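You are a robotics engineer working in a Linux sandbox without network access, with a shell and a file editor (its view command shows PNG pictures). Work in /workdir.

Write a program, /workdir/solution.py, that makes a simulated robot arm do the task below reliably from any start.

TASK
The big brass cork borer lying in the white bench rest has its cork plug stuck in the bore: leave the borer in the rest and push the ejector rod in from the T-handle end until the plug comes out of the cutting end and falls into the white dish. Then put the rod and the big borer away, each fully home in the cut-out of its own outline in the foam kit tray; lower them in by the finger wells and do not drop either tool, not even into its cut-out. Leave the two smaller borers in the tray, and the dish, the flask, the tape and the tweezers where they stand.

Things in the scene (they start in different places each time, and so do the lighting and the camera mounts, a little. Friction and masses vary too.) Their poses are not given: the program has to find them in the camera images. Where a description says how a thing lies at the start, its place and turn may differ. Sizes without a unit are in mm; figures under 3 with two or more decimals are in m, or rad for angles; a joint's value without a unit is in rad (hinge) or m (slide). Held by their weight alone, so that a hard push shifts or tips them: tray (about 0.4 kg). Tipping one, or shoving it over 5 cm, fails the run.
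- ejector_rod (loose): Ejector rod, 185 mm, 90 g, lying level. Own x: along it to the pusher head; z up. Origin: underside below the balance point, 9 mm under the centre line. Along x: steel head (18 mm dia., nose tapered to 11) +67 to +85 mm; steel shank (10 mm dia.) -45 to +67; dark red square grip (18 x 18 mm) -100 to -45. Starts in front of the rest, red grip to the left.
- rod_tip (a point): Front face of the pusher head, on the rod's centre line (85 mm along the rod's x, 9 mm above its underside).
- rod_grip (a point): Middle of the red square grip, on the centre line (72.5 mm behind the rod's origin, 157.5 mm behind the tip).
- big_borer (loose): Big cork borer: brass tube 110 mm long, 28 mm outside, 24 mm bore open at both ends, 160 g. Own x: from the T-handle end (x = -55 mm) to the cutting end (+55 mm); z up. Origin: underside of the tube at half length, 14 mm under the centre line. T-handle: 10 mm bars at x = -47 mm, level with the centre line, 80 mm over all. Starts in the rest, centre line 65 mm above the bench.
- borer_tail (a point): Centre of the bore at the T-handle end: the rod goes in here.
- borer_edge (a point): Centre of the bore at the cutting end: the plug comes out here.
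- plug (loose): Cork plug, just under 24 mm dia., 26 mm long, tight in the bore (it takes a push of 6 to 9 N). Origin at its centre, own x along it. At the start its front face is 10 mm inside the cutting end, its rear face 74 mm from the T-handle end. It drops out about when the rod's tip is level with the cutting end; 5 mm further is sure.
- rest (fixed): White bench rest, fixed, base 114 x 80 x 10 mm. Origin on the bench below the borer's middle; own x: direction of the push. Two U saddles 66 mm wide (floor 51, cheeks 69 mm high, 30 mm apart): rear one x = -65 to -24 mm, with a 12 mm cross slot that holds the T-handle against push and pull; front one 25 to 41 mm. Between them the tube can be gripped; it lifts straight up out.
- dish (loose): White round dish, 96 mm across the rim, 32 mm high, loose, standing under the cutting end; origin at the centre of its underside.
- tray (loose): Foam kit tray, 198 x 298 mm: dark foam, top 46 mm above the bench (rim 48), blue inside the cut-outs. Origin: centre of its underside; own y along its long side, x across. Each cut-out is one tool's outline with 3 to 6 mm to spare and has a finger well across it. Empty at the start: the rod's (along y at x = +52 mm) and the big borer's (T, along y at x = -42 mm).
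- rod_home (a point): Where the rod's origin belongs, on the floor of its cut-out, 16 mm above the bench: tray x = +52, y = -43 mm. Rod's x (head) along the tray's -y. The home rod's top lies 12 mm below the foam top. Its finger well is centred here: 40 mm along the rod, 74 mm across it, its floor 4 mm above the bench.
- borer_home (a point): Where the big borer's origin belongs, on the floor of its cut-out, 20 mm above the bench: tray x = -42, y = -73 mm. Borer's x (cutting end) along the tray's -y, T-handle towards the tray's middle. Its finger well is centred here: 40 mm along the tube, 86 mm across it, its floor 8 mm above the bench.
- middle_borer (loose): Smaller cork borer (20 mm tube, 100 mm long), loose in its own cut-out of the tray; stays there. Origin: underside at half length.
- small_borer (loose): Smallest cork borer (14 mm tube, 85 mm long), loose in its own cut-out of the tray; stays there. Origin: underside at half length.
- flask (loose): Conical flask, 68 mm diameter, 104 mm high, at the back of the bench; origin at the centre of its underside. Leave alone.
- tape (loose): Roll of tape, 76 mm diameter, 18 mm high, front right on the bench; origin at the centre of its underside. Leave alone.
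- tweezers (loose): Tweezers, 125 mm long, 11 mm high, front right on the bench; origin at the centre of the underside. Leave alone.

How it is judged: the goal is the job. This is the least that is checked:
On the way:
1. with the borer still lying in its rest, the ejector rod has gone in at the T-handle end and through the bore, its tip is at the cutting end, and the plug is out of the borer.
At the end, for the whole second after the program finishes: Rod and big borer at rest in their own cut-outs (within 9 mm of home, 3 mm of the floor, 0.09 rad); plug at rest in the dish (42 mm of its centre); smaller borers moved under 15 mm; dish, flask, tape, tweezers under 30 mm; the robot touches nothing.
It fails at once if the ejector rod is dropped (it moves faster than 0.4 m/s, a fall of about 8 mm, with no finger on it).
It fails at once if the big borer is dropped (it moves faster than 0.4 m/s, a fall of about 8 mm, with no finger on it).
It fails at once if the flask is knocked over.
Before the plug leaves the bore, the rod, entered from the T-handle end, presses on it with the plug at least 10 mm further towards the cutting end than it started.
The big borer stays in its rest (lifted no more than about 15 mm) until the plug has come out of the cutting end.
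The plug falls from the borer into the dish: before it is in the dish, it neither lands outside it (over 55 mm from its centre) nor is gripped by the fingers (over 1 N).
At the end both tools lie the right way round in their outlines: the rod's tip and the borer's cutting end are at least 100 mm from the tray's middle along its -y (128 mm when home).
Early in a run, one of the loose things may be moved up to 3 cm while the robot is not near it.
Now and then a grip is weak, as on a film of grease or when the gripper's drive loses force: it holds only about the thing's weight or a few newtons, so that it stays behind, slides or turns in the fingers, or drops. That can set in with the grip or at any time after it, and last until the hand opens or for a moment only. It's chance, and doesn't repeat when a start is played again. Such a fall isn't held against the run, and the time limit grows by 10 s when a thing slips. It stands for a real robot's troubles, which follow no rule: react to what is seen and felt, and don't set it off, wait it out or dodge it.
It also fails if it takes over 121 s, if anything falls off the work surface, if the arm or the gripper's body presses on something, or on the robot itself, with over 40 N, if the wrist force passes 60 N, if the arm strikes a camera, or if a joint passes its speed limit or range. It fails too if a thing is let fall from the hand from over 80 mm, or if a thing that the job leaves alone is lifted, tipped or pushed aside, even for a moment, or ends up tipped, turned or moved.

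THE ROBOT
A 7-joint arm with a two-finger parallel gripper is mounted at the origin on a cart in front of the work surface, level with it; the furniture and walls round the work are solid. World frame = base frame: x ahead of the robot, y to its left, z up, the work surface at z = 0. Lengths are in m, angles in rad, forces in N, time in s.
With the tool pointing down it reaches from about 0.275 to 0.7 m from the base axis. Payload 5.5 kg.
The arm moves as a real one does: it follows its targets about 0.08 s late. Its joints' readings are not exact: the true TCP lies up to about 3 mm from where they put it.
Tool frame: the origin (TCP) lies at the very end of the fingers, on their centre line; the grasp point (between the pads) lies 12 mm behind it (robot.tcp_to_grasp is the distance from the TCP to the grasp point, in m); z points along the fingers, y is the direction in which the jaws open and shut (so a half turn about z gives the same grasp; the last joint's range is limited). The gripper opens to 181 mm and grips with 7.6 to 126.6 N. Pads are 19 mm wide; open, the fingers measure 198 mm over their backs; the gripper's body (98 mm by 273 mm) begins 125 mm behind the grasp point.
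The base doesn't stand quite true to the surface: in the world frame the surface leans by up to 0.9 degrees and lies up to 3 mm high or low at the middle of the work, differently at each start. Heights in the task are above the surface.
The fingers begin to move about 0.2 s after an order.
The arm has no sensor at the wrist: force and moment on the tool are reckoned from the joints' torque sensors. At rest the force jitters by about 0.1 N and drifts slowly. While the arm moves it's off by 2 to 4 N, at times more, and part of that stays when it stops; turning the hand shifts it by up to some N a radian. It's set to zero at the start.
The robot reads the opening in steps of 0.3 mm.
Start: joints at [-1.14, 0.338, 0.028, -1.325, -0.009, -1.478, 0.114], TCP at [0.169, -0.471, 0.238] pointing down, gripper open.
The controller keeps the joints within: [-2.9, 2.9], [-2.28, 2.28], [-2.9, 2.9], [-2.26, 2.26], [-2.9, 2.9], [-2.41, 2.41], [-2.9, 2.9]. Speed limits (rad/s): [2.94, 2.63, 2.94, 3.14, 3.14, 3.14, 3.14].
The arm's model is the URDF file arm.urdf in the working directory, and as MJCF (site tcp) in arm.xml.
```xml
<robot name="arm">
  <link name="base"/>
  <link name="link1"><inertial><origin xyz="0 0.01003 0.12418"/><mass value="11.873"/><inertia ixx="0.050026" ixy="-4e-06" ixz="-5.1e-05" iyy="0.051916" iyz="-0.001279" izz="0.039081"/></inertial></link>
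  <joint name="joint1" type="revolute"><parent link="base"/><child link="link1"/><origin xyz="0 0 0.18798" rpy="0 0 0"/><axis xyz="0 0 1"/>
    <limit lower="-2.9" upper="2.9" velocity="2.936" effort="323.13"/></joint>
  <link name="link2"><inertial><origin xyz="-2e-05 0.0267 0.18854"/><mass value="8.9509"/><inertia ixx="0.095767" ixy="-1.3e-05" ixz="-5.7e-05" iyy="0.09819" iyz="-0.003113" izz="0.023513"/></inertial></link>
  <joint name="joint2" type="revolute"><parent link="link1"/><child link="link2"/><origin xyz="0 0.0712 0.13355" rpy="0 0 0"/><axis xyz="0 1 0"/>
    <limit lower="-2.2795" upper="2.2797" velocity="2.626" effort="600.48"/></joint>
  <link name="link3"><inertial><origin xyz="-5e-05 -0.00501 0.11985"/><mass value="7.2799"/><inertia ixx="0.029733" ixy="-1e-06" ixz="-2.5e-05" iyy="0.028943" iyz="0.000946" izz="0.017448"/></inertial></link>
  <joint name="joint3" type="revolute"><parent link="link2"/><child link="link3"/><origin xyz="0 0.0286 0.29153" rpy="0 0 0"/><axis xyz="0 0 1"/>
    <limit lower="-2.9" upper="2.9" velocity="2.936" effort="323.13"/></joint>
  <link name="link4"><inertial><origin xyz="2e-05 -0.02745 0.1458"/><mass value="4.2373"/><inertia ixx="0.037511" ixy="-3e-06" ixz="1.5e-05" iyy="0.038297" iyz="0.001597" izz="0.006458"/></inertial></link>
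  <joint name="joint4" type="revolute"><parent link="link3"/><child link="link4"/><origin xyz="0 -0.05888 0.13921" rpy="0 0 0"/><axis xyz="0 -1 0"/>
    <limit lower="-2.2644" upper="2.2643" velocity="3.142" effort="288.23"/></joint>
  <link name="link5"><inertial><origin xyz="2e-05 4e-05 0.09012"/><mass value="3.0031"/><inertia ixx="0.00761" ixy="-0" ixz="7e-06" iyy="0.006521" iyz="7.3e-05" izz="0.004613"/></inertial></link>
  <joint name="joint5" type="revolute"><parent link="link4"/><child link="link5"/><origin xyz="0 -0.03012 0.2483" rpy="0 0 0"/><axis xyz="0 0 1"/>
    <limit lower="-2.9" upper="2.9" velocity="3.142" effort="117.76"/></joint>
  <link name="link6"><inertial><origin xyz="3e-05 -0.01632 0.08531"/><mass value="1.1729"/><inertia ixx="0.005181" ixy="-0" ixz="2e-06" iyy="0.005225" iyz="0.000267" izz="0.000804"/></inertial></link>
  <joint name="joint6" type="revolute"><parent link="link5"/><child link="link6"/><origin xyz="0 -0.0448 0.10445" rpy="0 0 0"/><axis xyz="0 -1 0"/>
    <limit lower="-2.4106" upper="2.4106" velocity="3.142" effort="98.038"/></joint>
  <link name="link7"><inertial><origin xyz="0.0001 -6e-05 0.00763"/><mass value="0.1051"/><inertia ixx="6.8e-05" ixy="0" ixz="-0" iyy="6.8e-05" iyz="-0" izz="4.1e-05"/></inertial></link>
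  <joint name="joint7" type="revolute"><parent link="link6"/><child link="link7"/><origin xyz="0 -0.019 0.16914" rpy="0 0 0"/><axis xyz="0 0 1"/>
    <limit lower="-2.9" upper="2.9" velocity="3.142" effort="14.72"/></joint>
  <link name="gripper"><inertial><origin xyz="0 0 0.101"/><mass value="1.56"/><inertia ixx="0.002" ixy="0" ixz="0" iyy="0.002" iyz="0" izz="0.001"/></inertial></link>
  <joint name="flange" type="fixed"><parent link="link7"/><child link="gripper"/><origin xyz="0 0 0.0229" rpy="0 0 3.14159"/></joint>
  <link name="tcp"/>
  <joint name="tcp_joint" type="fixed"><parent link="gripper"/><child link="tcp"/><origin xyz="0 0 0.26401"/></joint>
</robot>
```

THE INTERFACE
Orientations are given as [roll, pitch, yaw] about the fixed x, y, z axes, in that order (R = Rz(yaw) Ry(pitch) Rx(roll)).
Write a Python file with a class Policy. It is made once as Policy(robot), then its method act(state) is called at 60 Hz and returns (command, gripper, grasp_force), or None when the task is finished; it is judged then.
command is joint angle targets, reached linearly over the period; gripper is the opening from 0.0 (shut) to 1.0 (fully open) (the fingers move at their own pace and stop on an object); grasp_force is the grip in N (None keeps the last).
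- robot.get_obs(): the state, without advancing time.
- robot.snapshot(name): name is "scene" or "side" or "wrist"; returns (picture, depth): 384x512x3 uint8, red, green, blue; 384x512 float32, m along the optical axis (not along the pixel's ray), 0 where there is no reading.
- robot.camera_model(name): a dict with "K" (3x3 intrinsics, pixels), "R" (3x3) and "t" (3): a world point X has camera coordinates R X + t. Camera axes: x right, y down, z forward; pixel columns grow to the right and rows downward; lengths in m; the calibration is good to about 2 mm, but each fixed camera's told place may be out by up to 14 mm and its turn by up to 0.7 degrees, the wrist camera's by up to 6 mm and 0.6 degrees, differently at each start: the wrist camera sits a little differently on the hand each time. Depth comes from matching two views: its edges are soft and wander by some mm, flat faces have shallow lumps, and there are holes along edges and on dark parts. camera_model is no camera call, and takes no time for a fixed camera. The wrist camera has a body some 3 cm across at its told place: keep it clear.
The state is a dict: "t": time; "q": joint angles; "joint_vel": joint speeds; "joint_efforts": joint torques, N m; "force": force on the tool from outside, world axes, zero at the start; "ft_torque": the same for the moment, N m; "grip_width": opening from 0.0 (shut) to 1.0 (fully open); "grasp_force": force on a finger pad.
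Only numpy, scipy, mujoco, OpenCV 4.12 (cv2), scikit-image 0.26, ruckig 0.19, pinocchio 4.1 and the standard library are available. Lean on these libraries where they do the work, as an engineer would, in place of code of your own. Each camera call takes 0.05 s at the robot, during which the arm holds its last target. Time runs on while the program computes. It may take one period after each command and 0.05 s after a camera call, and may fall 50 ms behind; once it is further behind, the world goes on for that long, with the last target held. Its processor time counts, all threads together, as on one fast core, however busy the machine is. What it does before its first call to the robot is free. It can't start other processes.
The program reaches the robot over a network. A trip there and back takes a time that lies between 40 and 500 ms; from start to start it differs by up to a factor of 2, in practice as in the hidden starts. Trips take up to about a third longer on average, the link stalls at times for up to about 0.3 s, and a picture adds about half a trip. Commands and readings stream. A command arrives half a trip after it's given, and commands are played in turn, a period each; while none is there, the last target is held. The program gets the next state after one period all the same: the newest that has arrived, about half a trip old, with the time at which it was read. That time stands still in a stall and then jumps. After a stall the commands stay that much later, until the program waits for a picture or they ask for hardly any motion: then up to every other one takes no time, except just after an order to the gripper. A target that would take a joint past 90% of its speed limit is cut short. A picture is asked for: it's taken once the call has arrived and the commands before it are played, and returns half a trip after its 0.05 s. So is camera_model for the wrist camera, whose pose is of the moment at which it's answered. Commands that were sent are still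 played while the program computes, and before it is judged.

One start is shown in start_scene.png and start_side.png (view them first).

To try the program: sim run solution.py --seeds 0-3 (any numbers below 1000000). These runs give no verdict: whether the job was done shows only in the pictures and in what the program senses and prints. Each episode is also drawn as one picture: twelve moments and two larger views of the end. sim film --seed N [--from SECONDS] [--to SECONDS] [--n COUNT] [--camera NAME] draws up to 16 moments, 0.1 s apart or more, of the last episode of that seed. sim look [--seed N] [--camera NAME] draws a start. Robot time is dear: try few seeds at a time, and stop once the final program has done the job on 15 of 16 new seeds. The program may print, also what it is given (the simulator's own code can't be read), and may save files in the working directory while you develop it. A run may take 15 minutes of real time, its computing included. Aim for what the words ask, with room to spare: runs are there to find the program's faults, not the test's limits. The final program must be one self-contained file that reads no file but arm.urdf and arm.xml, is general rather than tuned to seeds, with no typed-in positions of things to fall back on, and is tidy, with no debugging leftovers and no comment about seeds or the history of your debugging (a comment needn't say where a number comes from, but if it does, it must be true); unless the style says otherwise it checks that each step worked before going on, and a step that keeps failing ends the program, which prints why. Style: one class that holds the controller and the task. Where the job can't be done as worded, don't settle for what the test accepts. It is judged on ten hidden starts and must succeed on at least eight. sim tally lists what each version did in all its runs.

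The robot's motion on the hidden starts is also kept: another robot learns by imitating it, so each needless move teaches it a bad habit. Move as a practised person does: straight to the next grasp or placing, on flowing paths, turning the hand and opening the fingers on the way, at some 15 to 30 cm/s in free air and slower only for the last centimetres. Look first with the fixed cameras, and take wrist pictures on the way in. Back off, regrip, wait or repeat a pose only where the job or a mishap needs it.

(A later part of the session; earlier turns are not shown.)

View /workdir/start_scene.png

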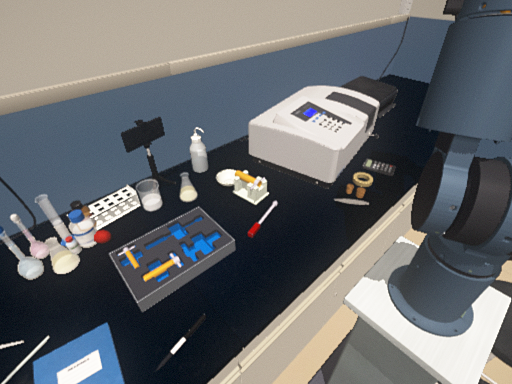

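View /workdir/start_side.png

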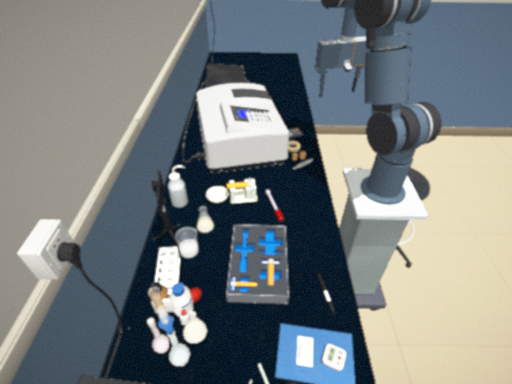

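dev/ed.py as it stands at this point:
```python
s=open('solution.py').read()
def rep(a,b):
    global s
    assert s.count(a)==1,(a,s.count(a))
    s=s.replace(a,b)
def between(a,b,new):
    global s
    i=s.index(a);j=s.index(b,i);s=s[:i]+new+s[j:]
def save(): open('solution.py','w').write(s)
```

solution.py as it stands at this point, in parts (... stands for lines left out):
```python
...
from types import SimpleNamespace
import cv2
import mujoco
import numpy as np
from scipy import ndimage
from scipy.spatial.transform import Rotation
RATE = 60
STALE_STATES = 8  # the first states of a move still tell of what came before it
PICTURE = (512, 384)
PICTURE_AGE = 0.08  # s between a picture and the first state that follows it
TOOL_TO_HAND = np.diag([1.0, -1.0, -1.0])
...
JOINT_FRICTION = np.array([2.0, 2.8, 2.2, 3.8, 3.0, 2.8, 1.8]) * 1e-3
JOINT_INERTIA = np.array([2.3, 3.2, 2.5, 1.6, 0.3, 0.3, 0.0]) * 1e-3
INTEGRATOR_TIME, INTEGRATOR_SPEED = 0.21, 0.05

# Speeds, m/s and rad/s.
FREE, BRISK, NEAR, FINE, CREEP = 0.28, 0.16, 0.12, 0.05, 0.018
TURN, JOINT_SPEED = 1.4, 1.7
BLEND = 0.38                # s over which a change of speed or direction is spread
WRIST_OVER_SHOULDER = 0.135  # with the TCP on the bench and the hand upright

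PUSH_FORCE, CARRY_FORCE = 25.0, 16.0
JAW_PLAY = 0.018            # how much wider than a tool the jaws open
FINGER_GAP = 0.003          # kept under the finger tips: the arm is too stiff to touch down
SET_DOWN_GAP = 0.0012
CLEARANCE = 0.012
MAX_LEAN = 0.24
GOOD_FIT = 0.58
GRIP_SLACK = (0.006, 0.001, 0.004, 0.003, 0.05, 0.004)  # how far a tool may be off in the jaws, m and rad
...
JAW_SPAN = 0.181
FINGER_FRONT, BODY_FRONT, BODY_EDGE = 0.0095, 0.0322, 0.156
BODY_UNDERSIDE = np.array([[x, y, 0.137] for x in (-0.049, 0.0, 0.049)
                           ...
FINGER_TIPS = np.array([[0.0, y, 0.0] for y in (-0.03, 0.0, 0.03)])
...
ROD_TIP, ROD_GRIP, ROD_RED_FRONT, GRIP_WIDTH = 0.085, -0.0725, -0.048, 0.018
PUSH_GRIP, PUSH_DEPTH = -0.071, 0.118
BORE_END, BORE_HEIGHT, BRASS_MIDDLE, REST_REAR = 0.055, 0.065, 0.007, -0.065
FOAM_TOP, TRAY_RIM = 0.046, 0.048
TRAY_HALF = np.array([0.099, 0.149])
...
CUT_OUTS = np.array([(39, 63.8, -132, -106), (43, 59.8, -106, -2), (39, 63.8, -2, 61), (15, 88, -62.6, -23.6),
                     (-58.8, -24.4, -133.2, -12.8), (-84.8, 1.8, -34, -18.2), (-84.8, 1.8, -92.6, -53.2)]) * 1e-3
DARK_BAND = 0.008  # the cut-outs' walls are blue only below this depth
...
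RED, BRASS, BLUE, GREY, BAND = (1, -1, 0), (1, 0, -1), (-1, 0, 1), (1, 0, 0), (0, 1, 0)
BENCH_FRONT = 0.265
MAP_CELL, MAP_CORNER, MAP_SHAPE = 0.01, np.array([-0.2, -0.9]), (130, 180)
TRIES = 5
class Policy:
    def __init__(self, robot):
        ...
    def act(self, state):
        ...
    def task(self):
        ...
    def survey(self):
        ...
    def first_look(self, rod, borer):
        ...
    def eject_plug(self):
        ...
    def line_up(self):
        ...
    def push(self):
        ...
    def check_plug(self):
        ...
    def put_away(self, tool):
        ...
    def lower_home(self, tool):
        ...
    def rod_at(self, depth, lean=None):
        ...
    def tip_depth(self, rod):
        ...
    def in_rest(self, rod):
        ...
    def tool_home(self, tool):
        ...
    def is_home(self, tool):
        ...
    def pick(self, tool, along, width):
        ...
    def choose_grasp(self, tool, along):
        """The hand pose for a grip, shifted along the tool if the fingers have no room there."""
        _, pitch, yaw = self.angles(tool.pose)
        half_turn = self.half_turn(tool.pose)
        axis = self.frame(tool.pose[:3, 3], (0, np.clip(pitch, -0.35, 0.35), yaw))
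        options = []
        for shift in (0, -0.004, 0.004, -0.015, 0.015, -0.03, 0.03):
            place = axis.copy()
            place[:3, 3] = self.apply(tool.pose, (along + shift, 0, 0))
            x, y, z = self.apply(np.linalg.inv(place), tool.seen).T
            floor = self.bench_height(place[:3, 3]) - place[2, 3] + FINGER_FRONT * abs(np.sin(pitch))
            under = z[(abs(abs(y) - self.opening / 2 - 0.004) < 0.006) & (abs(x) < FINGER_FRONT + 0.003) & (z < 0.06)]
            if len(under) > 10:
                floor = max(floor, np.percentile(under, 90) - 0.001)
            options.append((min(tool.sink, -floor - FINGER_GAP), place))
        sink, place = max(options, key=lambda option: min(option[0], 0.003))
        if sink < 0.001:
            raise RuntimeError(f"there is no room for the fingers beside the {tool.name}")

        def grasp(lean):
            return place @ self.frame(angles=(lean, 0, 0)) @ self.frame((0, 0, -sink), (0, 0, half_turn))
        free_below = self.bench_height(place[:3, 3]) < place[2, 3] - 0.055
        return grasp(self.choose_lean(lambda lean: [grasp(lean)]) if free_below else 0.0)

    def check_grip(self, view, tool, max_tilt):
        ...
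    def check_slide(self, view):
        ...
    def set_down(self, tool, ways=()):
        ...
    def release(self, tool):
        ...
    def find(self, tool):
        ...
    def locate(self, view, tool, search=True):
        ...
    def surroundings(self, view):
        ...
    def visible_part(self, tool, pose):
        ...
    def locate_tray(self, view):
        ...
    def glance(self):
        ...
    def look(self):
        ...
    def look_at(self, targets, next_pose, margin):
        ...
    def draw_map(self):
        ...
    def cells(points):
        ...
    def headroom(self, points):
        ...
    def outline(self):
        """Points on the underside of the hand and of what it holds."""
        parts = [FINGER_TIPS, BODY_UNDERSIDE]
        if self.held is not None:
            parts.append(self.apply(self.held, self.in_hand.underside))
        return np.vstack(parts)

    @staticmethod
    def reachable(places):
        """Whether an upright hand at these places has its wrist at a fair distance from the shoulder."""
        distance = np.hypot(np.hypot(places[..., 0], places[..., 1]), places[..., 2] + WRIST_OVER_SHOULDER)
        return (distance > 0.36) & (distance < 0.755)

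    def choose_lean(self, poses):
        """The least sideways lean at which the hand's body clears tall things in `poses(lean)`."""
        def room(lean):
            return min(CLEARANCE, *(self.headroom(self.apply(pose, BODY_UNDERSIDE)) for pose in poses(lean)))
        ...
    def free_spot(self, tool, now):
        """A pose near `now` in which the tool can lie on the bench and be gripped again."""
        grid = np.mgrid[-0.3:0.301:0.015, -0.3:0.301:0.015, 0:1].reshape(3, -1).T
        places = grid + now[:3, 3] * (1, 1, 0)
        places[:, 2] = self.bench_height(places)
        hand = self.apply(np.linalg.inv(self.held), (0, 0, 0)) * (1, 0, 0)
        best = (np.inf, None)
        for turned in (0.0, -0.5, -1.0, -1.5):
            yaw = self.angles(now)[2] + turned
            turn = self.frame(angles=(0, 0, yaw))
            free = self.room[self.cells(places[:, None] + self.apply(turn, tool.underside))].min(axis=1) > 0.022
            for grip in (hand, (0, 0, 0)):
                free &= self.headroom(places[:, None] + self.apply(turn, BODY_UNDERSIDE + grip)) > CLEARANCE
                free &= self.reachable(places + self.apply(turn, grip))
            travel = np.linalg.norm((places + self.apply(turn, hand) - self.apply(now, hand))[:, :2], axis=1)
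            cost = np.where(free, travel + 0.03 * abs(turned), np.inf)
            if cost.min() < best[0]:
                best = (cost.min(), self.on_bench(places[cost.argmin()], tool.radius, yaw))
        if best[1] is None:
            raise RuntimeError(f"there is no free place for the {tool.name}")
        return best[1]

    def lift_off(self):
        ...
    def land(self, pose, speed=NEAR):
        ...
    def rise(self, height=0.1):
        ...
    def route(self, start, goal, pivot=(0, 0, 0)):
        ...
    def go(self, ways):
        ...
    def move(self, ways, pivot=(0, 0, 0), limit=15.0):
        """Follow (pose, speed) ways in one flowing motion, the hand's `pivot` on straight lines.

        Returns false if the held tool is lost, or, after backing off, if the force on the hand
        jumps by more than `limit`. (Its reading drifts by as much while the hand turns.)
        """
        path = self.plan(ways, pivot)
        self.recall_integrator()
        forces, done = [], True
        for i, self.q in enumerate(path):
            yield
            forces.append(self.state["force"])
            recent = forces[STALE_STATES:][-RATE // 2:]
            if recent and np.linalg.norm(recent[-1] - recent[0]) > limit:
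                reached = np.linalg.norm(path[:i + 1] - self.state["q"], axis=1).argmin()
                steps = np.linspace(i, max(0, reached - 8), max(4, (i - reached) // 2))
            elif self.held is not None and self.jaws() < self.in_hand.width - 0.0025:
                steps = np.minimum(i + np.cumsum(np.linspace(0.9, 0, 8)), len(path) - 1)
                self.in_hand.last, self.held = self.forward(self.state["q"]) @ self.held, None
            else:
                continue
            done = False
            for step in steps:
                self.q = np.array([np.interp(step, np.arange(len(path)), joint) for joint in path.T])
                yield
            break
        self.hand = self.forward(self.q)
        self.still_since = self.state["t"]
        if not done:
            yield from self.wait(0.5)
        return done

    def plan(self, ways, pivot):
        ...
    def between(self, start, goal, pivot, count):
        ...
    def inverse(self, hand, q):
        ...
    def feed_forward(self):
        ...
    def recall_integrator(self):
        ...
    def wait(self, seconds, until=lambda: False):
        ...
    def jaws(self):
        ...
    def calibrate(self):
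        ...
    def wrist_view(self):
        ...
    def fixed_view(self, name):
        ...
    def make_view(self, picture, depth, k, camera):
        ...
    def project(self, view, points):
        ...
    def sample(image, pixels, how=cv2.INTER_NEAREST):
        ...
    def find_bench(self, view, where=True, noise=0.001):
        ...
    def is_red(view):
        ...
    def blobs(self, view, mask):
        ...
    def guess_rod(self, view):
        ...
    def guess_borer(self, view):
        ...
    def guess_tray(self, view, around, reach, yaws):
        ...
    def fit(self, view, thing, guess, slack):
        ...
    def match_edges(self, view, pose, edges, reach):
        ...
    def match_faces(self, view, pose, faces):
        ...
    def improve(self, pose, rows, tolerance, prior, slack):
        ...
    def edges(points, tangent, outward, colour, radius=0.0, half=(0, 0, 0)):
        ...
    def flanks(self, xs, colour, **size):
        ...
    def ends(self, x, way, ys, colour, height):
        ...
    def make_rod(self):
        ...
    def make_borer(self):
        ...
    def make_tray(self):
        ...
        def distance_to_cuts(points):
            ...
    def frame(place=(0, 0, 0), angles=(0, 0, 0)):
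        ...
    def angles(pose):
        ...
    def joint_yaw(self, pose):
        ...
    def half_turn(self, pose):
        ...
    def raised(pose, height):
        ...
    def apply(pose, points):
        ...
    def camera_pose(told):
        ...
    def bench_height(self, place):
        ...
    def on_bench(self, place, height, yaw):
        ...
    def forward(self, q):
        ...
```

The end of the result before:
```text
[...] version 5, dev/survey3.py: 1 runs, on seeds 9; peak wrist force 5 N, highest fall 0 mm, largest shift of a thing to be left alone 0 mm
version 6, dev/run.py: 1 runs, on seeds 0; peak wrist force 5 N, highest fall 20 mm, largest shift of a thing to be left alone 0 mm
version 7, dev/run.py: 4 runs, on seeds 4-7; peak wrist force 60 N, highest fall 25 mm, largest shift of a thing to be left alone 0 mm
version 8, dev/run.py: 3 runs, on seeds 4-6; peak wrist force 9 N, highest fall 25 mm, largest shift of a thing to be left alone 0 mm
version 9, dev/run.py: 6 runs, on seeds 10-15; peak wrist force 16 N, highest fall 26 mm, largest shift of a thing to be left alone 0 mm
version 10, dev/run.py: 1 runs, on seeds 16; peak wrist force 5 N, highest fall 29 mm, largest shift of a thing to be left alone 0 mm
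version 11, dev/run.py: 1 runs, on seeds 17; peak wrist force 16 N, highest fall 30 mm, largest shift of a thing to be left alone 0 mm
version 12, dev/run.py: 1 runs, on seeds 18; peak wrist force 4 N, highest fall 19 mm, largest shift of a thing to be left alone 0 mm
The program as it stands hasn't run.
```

```bash
cd /workdir && ls -lt dev/*.pkl | head; cat > /tmp/l.py <<'E'
import pickle,sys,numpy as np
np.set_printoptions(precision=2,suppress=True,linewidth=200)
sys.path.insert(0,'.')
import glob
for f in sorted(glob.glob('dev/r_*.pkl')):
    d=pickle.load(open(f,'rb'));print(f,d['log'][-1][0]['t'])
    if d['log'][-1][0]['t']>80:
        for e in d['ev']:
            if e[1]>62: print(e)
        for st,q,r in d['log']:
            if 71.3<st['t']<73.6 and int(st['t']*60)%4==0: print('%.2f'%st['t'],st['q'],st['force'],st['grasp_force'])
E
python /tmp/l.py
```

```text
-rw-r--r-- 1 agent agent 10339988 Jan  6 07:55 dev/r_22208931733.pkl
-rw-r--r-- 1 agent agent 41164250 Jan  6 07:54 dev/r_22178457349.pkl
-rw-r--r-- 1 agent agent   714711 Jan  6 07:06 dev/u_192039.pkl
-rw-r--r-- 1 agent agent 11644568 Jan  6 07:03 dev/t_189683.pkl
-rw-r--r-- 1 agent agent 11633546 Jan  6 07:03 dev/t_189625.pkl
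-rw-r--r-- 1 agent agent 16891220 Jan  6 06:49 dev/s_181747.pkl
-rw-r--r-- 1 agent agent 16891220 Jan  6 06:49 dev/s_181742.pkl
-rw-r--r-- 1 agent agent 16891220 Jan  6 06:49 dev/s_181732.pkl
-rw-r--r-- 1 agent agent  4130583 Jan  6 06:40 dev/p_176046.pkl
-rw-r--r-- 1 agent agent  4130583 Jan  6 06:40 dev/p_176043.pkl
dev/r_22178457349.pkl 82.8
(3045, 62.4333, ('pick', 'borer', True, 'w 28.1 F 16.0 roll -0.00'))
(3045, 62.4333, ('move',))
(3170, 64.8917, ('tray', array([ 539.93,  431.22,    2.23,   11.99,   10.08, -126.79]), [0.78]))
(3170, 64.8917, ('grip', True, array([  5.17,  -0.  ,  10.42, -94.8 ,   0.14,   0.  ]), array([  3.8 ,   0.15,  10.1 , -94.81,  -4.72,   0.72]), '0.86'))
(3170, 64.8917, ('move',))
(3286, 66.95, ('MOVE ABORTED', 'force', array([490.55, 367.54,  40.41])))
(3286, 66.95, ('move',))
(3421, 69.625, ('locate', 'borer', array([  330.67,   363.64,    16.37,   -10.01,    14.55, -1691.35]), [0.88]))
(3421, 69.625, ('move',))
(3524, 71.5167, ('pick', 'borer', True, 'w 28.1 F 16.3 roll 0.00'))
(3524, 71.5167, ('move',))
(3608, 72.9167, ('MOVE ABORTED', 'force', array([331.3 , 368.76,  11.41])))
(3608, 72.9167, ('move',))
(3708, 74.9583, ('locate', 'borer', array([  329.1 ,   363.42,    16.02,    -7.29,    15.47, -1692.72]), [0.88]))
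(3708, 74.9583, ('move',))
(3771, 76.3083, ('pick', 'borer', True, 'w 27.9 F 16.0 roll 0.00'))
(3771, 76.3083, ('move',))
(3873, 78.3917, ('tray', array([ 540.53,  431.54,    2.62,   10.58,    9.38, -128.61]), [0.78]))
(3873, 78.3917, ('grip', True, array([ 5.22,  0.  ,  9.99, -7.04, -0.2 ,  0.  ]), array([ 4.47,  0.03,  9.99, -7.04, -6.66, -0.07]), '0.88'))
(3873, 78.3917, ('move',))
(3980, 80.8, ('locate', 'borer', array([  490.  ,   363.74,    36.05,    -9.39,    14.26, -1699.81]), [0.88]))
(3980, 80.8, ('tray', array([ 540.77,  431.37,    2.68,   12.18,    9.51, -127.01]), [0.75]))
(3980, 80.8, ('home', 'borer', np.True_, array([ 0.1 , -0.11, -0.14,  0.15,  2.1 , -1.87])))
(3980, 80.8, ('move',))
(4022, 81.7333, ('DONE',))
(4022, 81.7333, ('move',))
(4086, 83.1917, ('home', 'rod', np.True_, array([ 0.88,  2.02, -0.31, -0.77,  1.55,  5.97])))
(4086, 83.1917, ('home', 'borer', np.True_, array([ 1.17, -0.74, -0.2 , -5.61, -0.  , -0.  ])))
71.41 [ 0.94  0.53 -0.   -1.74  0.01 -0.85  2.62] [1.15 0.45 0.82] 0.0
71.47 [ 0.94  0.53 -0.   -1.74  0.01 -0.85  2.62] [1.2  0.48 0.77] 0.0
71.48 [ 0.94  0.53 -0.   -1.74  0.01 -0.85  2.62] [-0.4   0.79  1.74] 1.5285241269157268
71.60 [ 0.94  0.53 -0.   -1.74  0.01 -0.85  2.62] [1.57 0.31 0.73] 15.999452294781804
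71.67 [ 0.94  0.53 -0.   -1.74  0.01 -0.85  2.62] [1.42 1.38 6.16] 15.999043739866465
71.68 [ 0.94  0.53 -0.   -1.74  0.01 -0.85  2.62] [1.4  1.67 8.05] 16.000387645326555
71.74 [ 0.94  0.54 -0.   -1.74  0.01 -0.85  2.62] [ 1.22  2.   11.63] 16.00000908365473
71.80 [ 0.94  0.54 -0.   -1.74  0.01 -0.85  2.62] [ 1.26  2.24 11.45] 16.00014931289479
71.88 [ 0.94  0.54 -0.   -1.74  0.01 -0.85  2.62] [ 1.36  2.16 11.28] 16.000409389380366
72.00 [ 0.94  0.53 -0.   -1.74  0.01 -0.85  2.62] [2.97 3.39 8.81] 16.000596068333834
72.08 [ 0.94  0.53 -0.   -1.74  0.01 -0.86  2.62] [ 2.38  0.57 -1.54] 15.999948412645608
72.14 [ 0.94  0.53 -0.   -1.74  0.01 -0.87  2.62] [ 0.84  0.07 -2.79] 16.000071486923844
72.20 [ 0.94  0.52 -0.   -1.73  0.01 -0.88  2.62] [ 1.2  -0.32 -2.07] 15.999976373277605
72.28 [ 0.94  0.51 -0.   -1.72  0.01 -0.9   2.62] [ 0.06  0.19 -1.48] 15.999707677401602
72.34 [ 0.93  0.5  -0.   -1.71  0.01 -0.93  2.62] [-0.44  0.77 -1.66] 16.000509832520038
72.41 [ 0.92  0.49 -0.   -1.68  0.01 -0.95  2.61] [-0.9  -0.04 -2.94] 15.99996630102396
72.47 [ 0.91  0.5  -0.   -1.65  0.01 -0.99  2.6 ] [-1.24  1.06 -1.14] 16.000334322452545
72.60 [ 0.89  0.5  -0.   -1.61  0.01 -1.    2.59] [12.29  1.03 10.71] 15.996369130443782
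72.67 [ 0.91  0.51 -0.   -1.67  0.01 -0.93  2.61] [ 3.86 -0.11 -3.67] 16.000706374179572
72.81 [ 0.94  0.52 -0.   -1.74  0.01 -0.87  2.62] [ 0.75  0.78 -1.17] 15.999647027347237
72.87 [ 0.94  0.53 -0.   -1.74  0.01 -0.87  2.62] [ 2.35  1.94 -0.03] 15.99979643477127
72.88 [ 0.94  0.53 -0.   -1.74  0.01 -0.87  2.62] [2.05 1.99 0.1 ] 16.00037241820246
72.94 [ 0.94  0.53 -0.   -1.74  0.01 -0.86  2.62] [ 1.63  1.44 -0.02] 16.000375589355826
73.07 [ 0.94  0.53 -0.   -1.74  0.01 -0.86  2.62] [1.55 1.86 0.44] 15.999814427923411
73.08 [ 0.94  0.53 -0.   -1.74  0.01 -0.86  2.62] [1.72 1.62 0.24] 15.999731810297817
73.20 [ 0.94  0.53 -0.   -1.74  0.01 -0.86  2.62] [1.49 1.45 0.42] 16.00148401921615
73.28 [ 0.94  0.53 -0.   -1.74  0.01 -0.86  2.62] [ 0.83  0.88 -0.2 ] 15.999666452407837
73.41 [ 0.94  0.53 -0.   -1.73  0.01 -0.87  2.62] [2.83 1.14 0.37] 15.999660571105778
73.48 [ 0.94  0.52 -0.   -1.73  0.01 -0.87  2.62] [ 2.2   0.73 -1.45] 16.00013211602345
73.54 [ 0.94  0.52 -0.   -1.73  0.01 -0.88  2.62] [ 1.64  1.34 -2.12] 16.000327239744365
dev/r_22208931733.pkl 16.85
```

```bash
cd /workdir && cat > /tmp/l.py <<'E'
import pickle,sys,numpy as np,mujoco
np.set_printoptions(precision=3,suppress=True,linewidth=200)
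m=mujoco.MjModel.from_xml_path('arm.xml');dd=mujoco.MjData(m)
def fk(q): dd.qpos[:]=q;mujoco.mj_kinematics(m,dd);return dd.site('tcp').xpos.copy()
d=pickle.load(open('dev/r_22178457349.pkl','rb'))
for st,q,r in d['log']:
    if 71.3<st['t']<71.9 or 72.3<st['t']<72.8: print('%.3f'%st['t'],fk(st['q']),fk(q),st['force'].round(1),st['joint_vel'].round(2))
E
python /tmp/l.py
```

```text
71.333 [0.331 0.369 0.007] [0.331 0.369 0.006] [1.5 0.7 0.8] [ 0.  0.  0. -0.  0.  0. -0.]
71.350 [0.331 0.369 0.007] [0.331 0.369 0.006] [1.6 0.5 0.9] [-0.  0. -0. -0.  0.  0. -0.]
71.367 [0.331 0.369 0.007] [0.331 0.369 0.006] [1.2 0.8 1. ] [ 0.  0.  0.  0.  0. -0.  0.]
71.383 [0.331 0.369 0.007] [0.331 0.369 0.006] [1.2 0.6 1. ] [ 0.  0.  0.  0. -0.  0.  0.]
71.392 [0.331 0.369 0.007] [0.331 0.369 0.006] [1.3 0.6 0.9] [-0. -0.  0. -0. -0. -0.  0.]
71.408 [0.331 0.369 0.007] [0.331 0.369 0.006] [1.2 0.4 0.8] [-0. -0. -0. -0.  0.  0.  0.]
71.425 [0.331 0.369 0.007] [0.331 0.369 0.006] [1.3 0.6 0.8] [ 0.  0. -0.  0.  0. -0.  0.]
71.450 [0.331 0.369 0.007] [0.331 0.369 0.006] [1.2 0.7 0.9] [-0. -0.  0.  0. -0. -0. -0.]
71.467 [0.331 0.369 0.007] [0.331 0.369 0.006] [1.2 0.5 0.8] [ 0.  0. -0. -0. -0. -0.  0.]
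71.483 [0.331 0.369 0.007] [0.331 0.369 0.006] [-0.4  0.8  1.7] [-0. -0.  0. -0.  0. -0.  0.]
71.500 [0.331 0.369 0.007] [0.331 0.369 0.006] [1.1 0.6 1.2] [-0. -0. -0.  0.  0.  0. -0.]
71.517 [0.331 0.369 0.007] [0.331 0.369 0.006] [1.4 0.5 0.5] [ 0.   -0.   -0.   -0.01 -0.    0.   -0.  ]
71.533 [0.331 0.369 0.007] [0.331 0.369 0.006] [1.5 0.4 1. ] [-0. -0.  0.  0.  0.  0. -0.]
71.550 [0.331 0.369 0.007] [0.331 0.369 0.006] [1.6 0.5 0.5] [-0.  0. -0.  0. -0.  0. -0.]
71.567 [0.331 0.369 0.007] [0.331 0.369 0.006] [1.6 0.5 0.7] [ 0. -0.  0. -0.  0. -0.  0.]
71.583 [0.331 0.369 0.007] [0.331 0.369 0.007] [1.5 0.4 0.6] [-0.  0. -0.  0. -0.  0.  0.]
71.600 [0.331 0.369 0.007] [0.331 0.369 0.007] [1.6 0.3 0.7] [ 0.  0.  0. -0.  0.  0.  0.]
71.617 [0.331 0.369 0.007] [0.331 0.369 0.007] [1.6 0.4 1. ] [-0.  0.  0. -0.  0.  0. -0.]
71.633 [0.331 0.369 0.007] [0.331 0.369 0.007] [1.7 0.9 1.8] [ 0.  0. -0.  0. -0. -0. -0.]
71.650 [0.331 0.369 0.007] [0.331 0.369 0.007] [1.5 0.7 3.7] [ 0.  0.  0.  0. -0.  0. -0.]
71.667 [0.331 0.369 0.007] [0.331 0.369 0.008] [1.4 1.4 6.2] [ 0.  0.  0.  0. -0. -0. -0.]
71.683 [0.331 0.369 0.007] [0.331 0.369 0.008] [1.4 1.7 8.1] [-0.  0.  0.  0. -0.  0. -0.]
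71.700 [0.331 0.369 0.007] [0.331 0.369 0.008] [ 1.1  1.8 10. ] [-0.  0.  0.  0.  0. -0.  0.]
71.717 [0.331 0.369 0.006] [0.331 0.369 0.009] [ 1.3  1.9 11. ] [ 0.  0.  0. -0.  0. -0. -0.]
71.733 [0.331 0.369 0.006] [0.331 0.369 0.01 ] [ 1.4  2.1 11.5] [ 0.  0.  0.  0.  0.  0. -0.]
71.742 [0.331 0.369 0.006] [0.331 0.369 0.011] [ 1.2  2.  11.6] [-0.  0.  0. -0.  0. -0. -0.]
71.758 [0.331 0.369 0.006] [0.331 0.369 0.011] [ 1.   2.  11.6] [ 0. -0.  0.  0.  0.  0.  0.]
71.783 [0.331 0.369 0.006] [0.331 0.369 0.012] [ 1.2  2.  11.5] [-0.  0. -0.  0. -0. -0.  0.]
71.800 [0.331 0.369 0.006] [0.331 0.369 0.014] [ 1.3  2.2 11.4] [-0. -0.  0.  0. -0.  0. -0.]
71.817 [0.331 0.369 0.006] [0.331 0.369 0.015] [ 1.1  1.9 11.5] [-0. -0. -0.  0. -0.  0. -0.]
71.825 [0.331 0.369 0.006] [0.331 0.369 0.016] [ 1.2  2.  11.6] [-0. -0. -0.  0. -0. -0.  0.]
71.842 [0.331 0.369 0.006] [0.331 0.369 0.018] [ 1.2  2.1 11.7] [-0. -0. -0. -0.  0.  0. -0.]
71.858 [0.331 0.369 0.006] [0.331 0.369 0.019] [ 1.1  2.2 11.8] [ 0.  0.  0. -0.  0. -0. -0.]
71.883 [0.331 0.369 0.006] [0.331 0.369 0.021] [ 1.4  2.2 11.3] [-0.  0.  0.  0. -0.  0. -0.]
72.308 [0.333 0.368 0.031] [0.334 0.369 0.038] [-0.   0.2 -0.9] [-0.08 -0.15  0.    0.23 -0.   -0.34 -0.01]
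72.325 [0.334 0.368 0.033] [0.332 0.369 0.031] [-0.8  0.3 -1.8] [-0.09 -0.14 -0.    0.26  0.   -0.35 -0.07]
72.342 [0.335 0.368 0.035] [0.331 0.369 0.025] [-0.4  0.8 -1.7] [-0.11 -0.11  0.    0.29 -0.   -0.37 -0.1 ]
72.358 [0.336 0.368 0.038] [0.331 0.369 0.02 ] [-0.   0.8 -0.5] [-0.13 -0.09 -0.    0.33  0.   -0.39 -0.13]
72.367 [0.337 0.368 0.039] [0.331 0.369 0.015] [0.4 1.  0.3] [-0.14 -0.07  0.    0.35 -0.   -0.4  -0.14]
72.375 [0.338 0.368 0.04 ] [0.331 0.369 0.011] [0.5 0.8 0.2] [-0.15 -0.05  0.    0.37 -0.   -0.41 -0.15]
72.392 [0.34  0.368 0.042] [0.331 0.369 0.011] [-1.1  0.9 -1. ] [-0.17 -0.    0.    0.41  0.   -0.44 -0.17]
72.408 [0.341 0.368 0.044] [0.331 0.369 0.011] [-0.9 -0.  -2.9] [-0.2   0.01  0.    0.45  0.   -0.46 -0.2 ]
72.450 [0.347 0.369 0.049] [0.331 0.369 0.011] [-0.6  0.2 -2.4] [-0.25  0.05  0.    0.55  0.   -0.5  -0.27]
72.458 [0.349 0.369 0.051] [0.331 0.369 0.011] [-1.   0.9 -1.9] [-0.26  0.06 -0.    0.57  0.   -0.51 -0.29]
72.475 [0.352 0.369 0.053] [0.331 0.369 0.011] [-1.2  1.1 -1.1] [-0.29  0.08 -0.    0.61  0.   -0.52 -0.31]
72.492 [0.355 0.369 0.055] [0.331 0.369 0.011] [-1.1  0.4 -1.9] [-0.3   0.11 -0.    0.64 -0.   -0.52 -0.32]
72.517 [0.36  0.369 0.059] [0.331 0.369 0.011] [-1.3  1.2  0.1] [-0.32  0.15 -0.    0.68 -0.   -0.5  -0.34]
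72.533 [0.364 0.37  0.061] [0.331 0.369 0.011] [ 2.4 -1.4  1.7] [-0.28  0.13 -0.02  0.61 -0.01 -0.38 -0.29]
72.550 [0.368 0.371 0.063] [0.331 0.369 0.011] [ 9.6 -6.8  4.1] [-0.12  0.03 -0.01  0.34 -0.01  0.   -0.06]
72.567 [0.37  0.373 0.063] [0.331 0.369 0.011] [10.9  0.2  9.7] [ 0.04 -0.04  0.02 -0.02  0.01  0.31  0.13]
72.583 [0.371 0.375 0.063] [0.331 0.369 0.011] [4.5 2.9 8.9] [ 0.11 -0.02 -0.   -0.32 -0.01  0.65  0.42]
72.600 [0.37  0.376 0.061] [0.331 0.369 0.011] [12.3  1.  10.7] [ 0.22 -0.03 -0.01 -0.65 -0.    0.9   0.6 ]
72.617 [0.368 0.377 0.057] [0.331 0.369 0.011] [11.5  5.5 11.2] [ 0.3   0.01  0.02 -0.9   0.01  1.05  0.59]
72.625 [0.366 0.378 0.055] [0.331 0.369 0.011] [9.4 7.1 6.5] [ 0.32  0.03  0.01 -0.99  0.01  1.08  0.52]
72.633 [0.364 0.377 0.052] [0.331 0.369 0.011] [5.6 5.3 3.3] [ 0.33  0.04 -0.   -1.05  0.02  1.08  0.44]
72.650 [0.36  0.377 0.046] [0.331 0.369 0.011] [6.2 3.3 3.8] [ 0.35  0.07 -0.   -1.09  0.03  1.04  0.26]
72.667 [0.355 0.375 0.04 ] [0.331 0.369 0.011] [ 3.9 -0.1 -3.7] [ 0.37  0.07  0.01 -1.06  0.03  0.96  0.13]
72.700 [0.344 0.373 0.03 ] [0.331 0.369 0.011] [-0.8 -1.1 -6.4] [ 0.33  0.05  0.   -0.79  0.02  0.64  0.06]
72.717 [0.34  0.371 0.026] [0.331 0.369 0.011] [-3.4 -0.7 -4.5] [ 0.28  0.06 -0.   -0.6   0.01  0.48  0.05]
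72.733 [0.337 0.37  0.023] [0.331 0.369 0.011] [-1.7  0.4 -1.1] [ 0.22  0.1  -0.   -0.46 -0.    0.36  0.04]
72.750 [0.334 0.369 0.021] [0.331 0.369 0.011] [-3.9 -0.7 -3.1] [ 0.16  0.12  0.   -0.32  0.    0.26  0.03]
72.758 [0.333 0.369 0.019] [0.331 0.369 0.011] [-3.3 -0.1 -2.8] [ 0.13  0.13 -0.   -0.25  0.    0.22  0.03]
72.775 [0.332 0.368 0.017] [0.331 0.369 0.011] [-1.  -0.1 -1.6] [ 0.08  0.14 -0.   -0.14 -0.    0.15  0.03]
72.792 [0.331 0.368 0.016] [0.331 0.369 0.011] [-0.6 -0.4 -1.4] [ 0.05  0.13 -0.   -0.05 -0.    0.11  0.03]
```

```bash
cd /workdir && cp solution.py dev/solution_before_final.py && cat > /tmp/e.py <<'E'
import sys;sys.path.insert(0,'dev')
from ed import *
rep('''WRIST_OVER_SHOULDER = 0.135  # with the TCP on the bench and the hand upright
''','''SHOULDER, TCP_TO_WRIST = np.array([0.0, 0.0, 0.3215]), 0.456
''')
rep('''    def reachable(places):
        """Whether an upright hand at these places has its wrist at a fair distance from the shoulder."""
        distance = np.hypot(np.hypot(places[..., 0], places[..., 1]), places[..., 2] + WRIST_OVER_SHOULDER)
''','''    def reachable(places, up=(0, 0, 1)):
        """Whether a hand at these places, its z along `up`, has the wrist within the arm's span."""
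        distance = np.linalg.norm(places + TCP_TO_WRIST * np.asarray(up) - SHOULDER, axis=-1)
''')
rep('''        axis = self.frame(tool.pose[:3, 3], (0, np.clip(pitch, -0.35, 0.35), yaw))
        options = []
        for shift in (0, -0.004, 0.004, -0.015, 0.015, -0.03, 0.03):
            place = axis.copy()
            place[:3, 3] = self.apply(tool.pose, (along + shift, 0, 0))
            x, y, z = self.apply(np.linalg.inv(place), tool.seen).T
            floor = self.bench_height(place[:3, 3]) - place[2, 3] + FINGER_FRONT * abs(np.sin(pitch))
            under = z[(abs(abs(y) - self.opening / 2 - 0.004) < 0.006) & (abs(x) < FINGER_FRONT + 0.003) & (z < 0.06)]
            if len(under) > 10:
                floor = max(floor, np.percentile(under, 90) - 0.001)
            options.append((min(tool.sink, -floor - FINGER_GAP), place))
''','''        options = []
        for shift in (0, -0.004, 0.004, -0.015, 0.015, -0.03, 0.03):
            # The hand takes on as much of the tool's slope as the arm's reach allows.
            for slope in np.linspace(np.clip(pitch, -0.35, 0.35), 0, 9):
                place = self.frame(self.apply(tool.pose, (along + shift, 0, 0)), (0, slope, yaw))
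                if self.reachable(place[:3, 3], place[:3, 2]):
                    break
            x, y, z = self.apply(np.linalg.inv(place), tool.seen).T
            floor = self.bench_height(place[:3, 3]) - place[2, 3] + FINGER_FRONT * abs(slope)
            under = (abs(abs(y) - self.opening / 2 - 0.004) < 0.006) & (abs(x) < FINGER_FRONT + 0.003) & (z < 0.06)
            if under.sum() > 10:
                floor = max(floor, np.percentile(z[under], 90) - 0.001)
            options.append((min(tool.sink - FINGER_FRONT * abs(pitch - slope), -floor - FINGER_GAP), place))
''')
rep('''        hand = self.apply(np.linalg.inv(self.held), (0, 0, 0)) * (1, 0, 0)
''','''        up, hand = np.linalg.inv(self.held)[:3, 2:].T
        hand = hand * (1, 0, 0)
''')
rep('''            for grip in (hand, (0, 0, 0)):
''','''            for grip, tilt in ((hand, self.apply(turn, up)), ((0, 0, 0), (0, 0, 1))):
''')
rep('''self.reachable(places + self.apply(turn, grip))''','''self.reachable(places + self.apply(turn, grip), tilt)''')
rep('''            recent = forces[STALE_STATES:][-RATE // 2:]
            if recent and np.linalg.norm(recent[-1] - recent[0]) > limit:
''','''            earlier = forces[min(i, max(STALE_STATES, i - RATE // 2))]
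            now, before, jump = np.linalg.norm([forces[i], earlier, forces[i] - earlier], axis=1)
            if jump > limit and now > before:
''')
save()
E
python /tmp/e.py && diff dev/solution_before_final.py solution.py | head -90
python - <<'E'
import re
s=open('/workdir/solution.py').read()
for n in set(re.findall(r'\b[A-Z][A-Z_]{2,}\b',s)):
    if len(re.findall(r'\b'+n+r'\b',s))<2: print('const',n)
for n in re.findall(r'def (\w+)',s):
    if len(re.findall(r'\b'+n+r'\b',s))<2: print('def',n)
print([ (i+1,len(l)) for i,l in enumerate(s.split('\n')) if len(l)>118])
E
```

```text
33c33
< WRIST_OVER_SHOULDER = 0.135  # with the TCP on the bench and the hand upright
---
> SHOULDER, TCP_TO_WRIST = np.array([0.0, 0.0, 0.3215]), 0.456
330d329
<         axis = self.frame(tool.pose[:3, 3], (0, np.clip(pitch, -0.35, 0.35), yaw))
333,334c332,336
<             place = axis.copy()
<             place[:3, 3] = self.apply(tool.pose, (along + shift, 0, 0))
---
>             # The hand takes on as much of the tool's slope as the arm's reach allows.
>             for slope in np.linspace(np.clip(pitch, -0.35, 0.35), 0, 9):
>                 place = self.frame(self.apply(tool.pose, (along + shift, 0, 0)), (0, slope, yaw))
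>                 if self.reachable(place[:3, 3], place[:3, 2]):
>                     break
336,340c338,342
<             floor = self.bench_height(place[:3, 3]) - place[2, 3] + FINGER_FRONT * abs(np.sin(pitch))
<             under = z[(abs(abs(y) - self.opening / 2 - 0.004) < 0.006) & (abs(x) < FINGER_FRONT + 0.003) & (z < 0.06)]
<             if len(under) > 10:
<                 floor = max(floor, np.percentile(under, 90) - 0.001)
<             options.append((min(tool.sink, -floor - FINGER_GAP), place))
---
>             floor = self.bench_height(place[:3, 3]) - place[2, 3] + FINGER_FRONT * abs(slope)
>             under = (abs(abs(y) - self.opening / 2 - 0.004) < 0.006) & (abs(x) < FINGER_FRONT + 0.003) & (z < 0.06)
>             if under.sum() > 10:
>                 floor = max(floor, np.percentile(z[under], 90) - 0.001)
>             options.append((min(tool.sink - FINGER_FRONT * abs(pitch - slope), -floor - FINGER_GAP), place))
538,540c540,542
<     def reachable(places):
<         """Whether an upright hand at these places has its wrist at a fair distance from the shoulder."""
<         distance = np.hypot(np.hypot(places[..., 0], places[..., 1]), places[..., 2] + WRIST_OVER_SHOULDER)
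---
>     def reachable(places, up=(0, 0, 1)):
>         """Whether a hand at these places, its z along `up`, has the wrist within the arm's span."""
>         distance = np.linalg.norm(places + TCP_TO_WRIST * np.asarray(up) - SHOULDER, axis=-1)
554c556,557
<         hand = self.apply(np.linalg.inv(self.held), (0, 0, 0)) * (1, 0, 0)
---
>         up, hand = np.linalg.inv(self.held)[:3, 2:].T
>         hand = hand * (1, 0, 0)
560c563
<             for grip in (hand, (0, 0, 0)):
---
>             for grip, tilt in ((hand, self.apply(turn, up)), ((0, 0, 0), (0, 0, 1))):
562c565
<                 free &= self.reachable(places + self.apply(turn, grip))
---
>                 free &= self.reachable(places + self.apply(turn, grip), tilt)
623,624c626,628
<             recent = forces[STALE_STATES:][-RATE // 2:]
<             if recent and np.linalg.norm(recent[-1] - recent[0]) > limit:
---
>             earlier = forces[min(i, max(STALE_STATES, i - RATE // 2))]
>             now, before, jump = np.linalg.norm([forces[i], earlier, forces[i] - earlier], axis=1)
>             if jump > limit and now > before:
const CC_STAT_AREA
const TM_CCORR
const MORPH_ELLIPSE
const TCP
const INTER_LINEAR
const INTER_NEAREST
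def __init__
def act
[(370, 121), (380, 119), (492, 124), (494, 123)]
```

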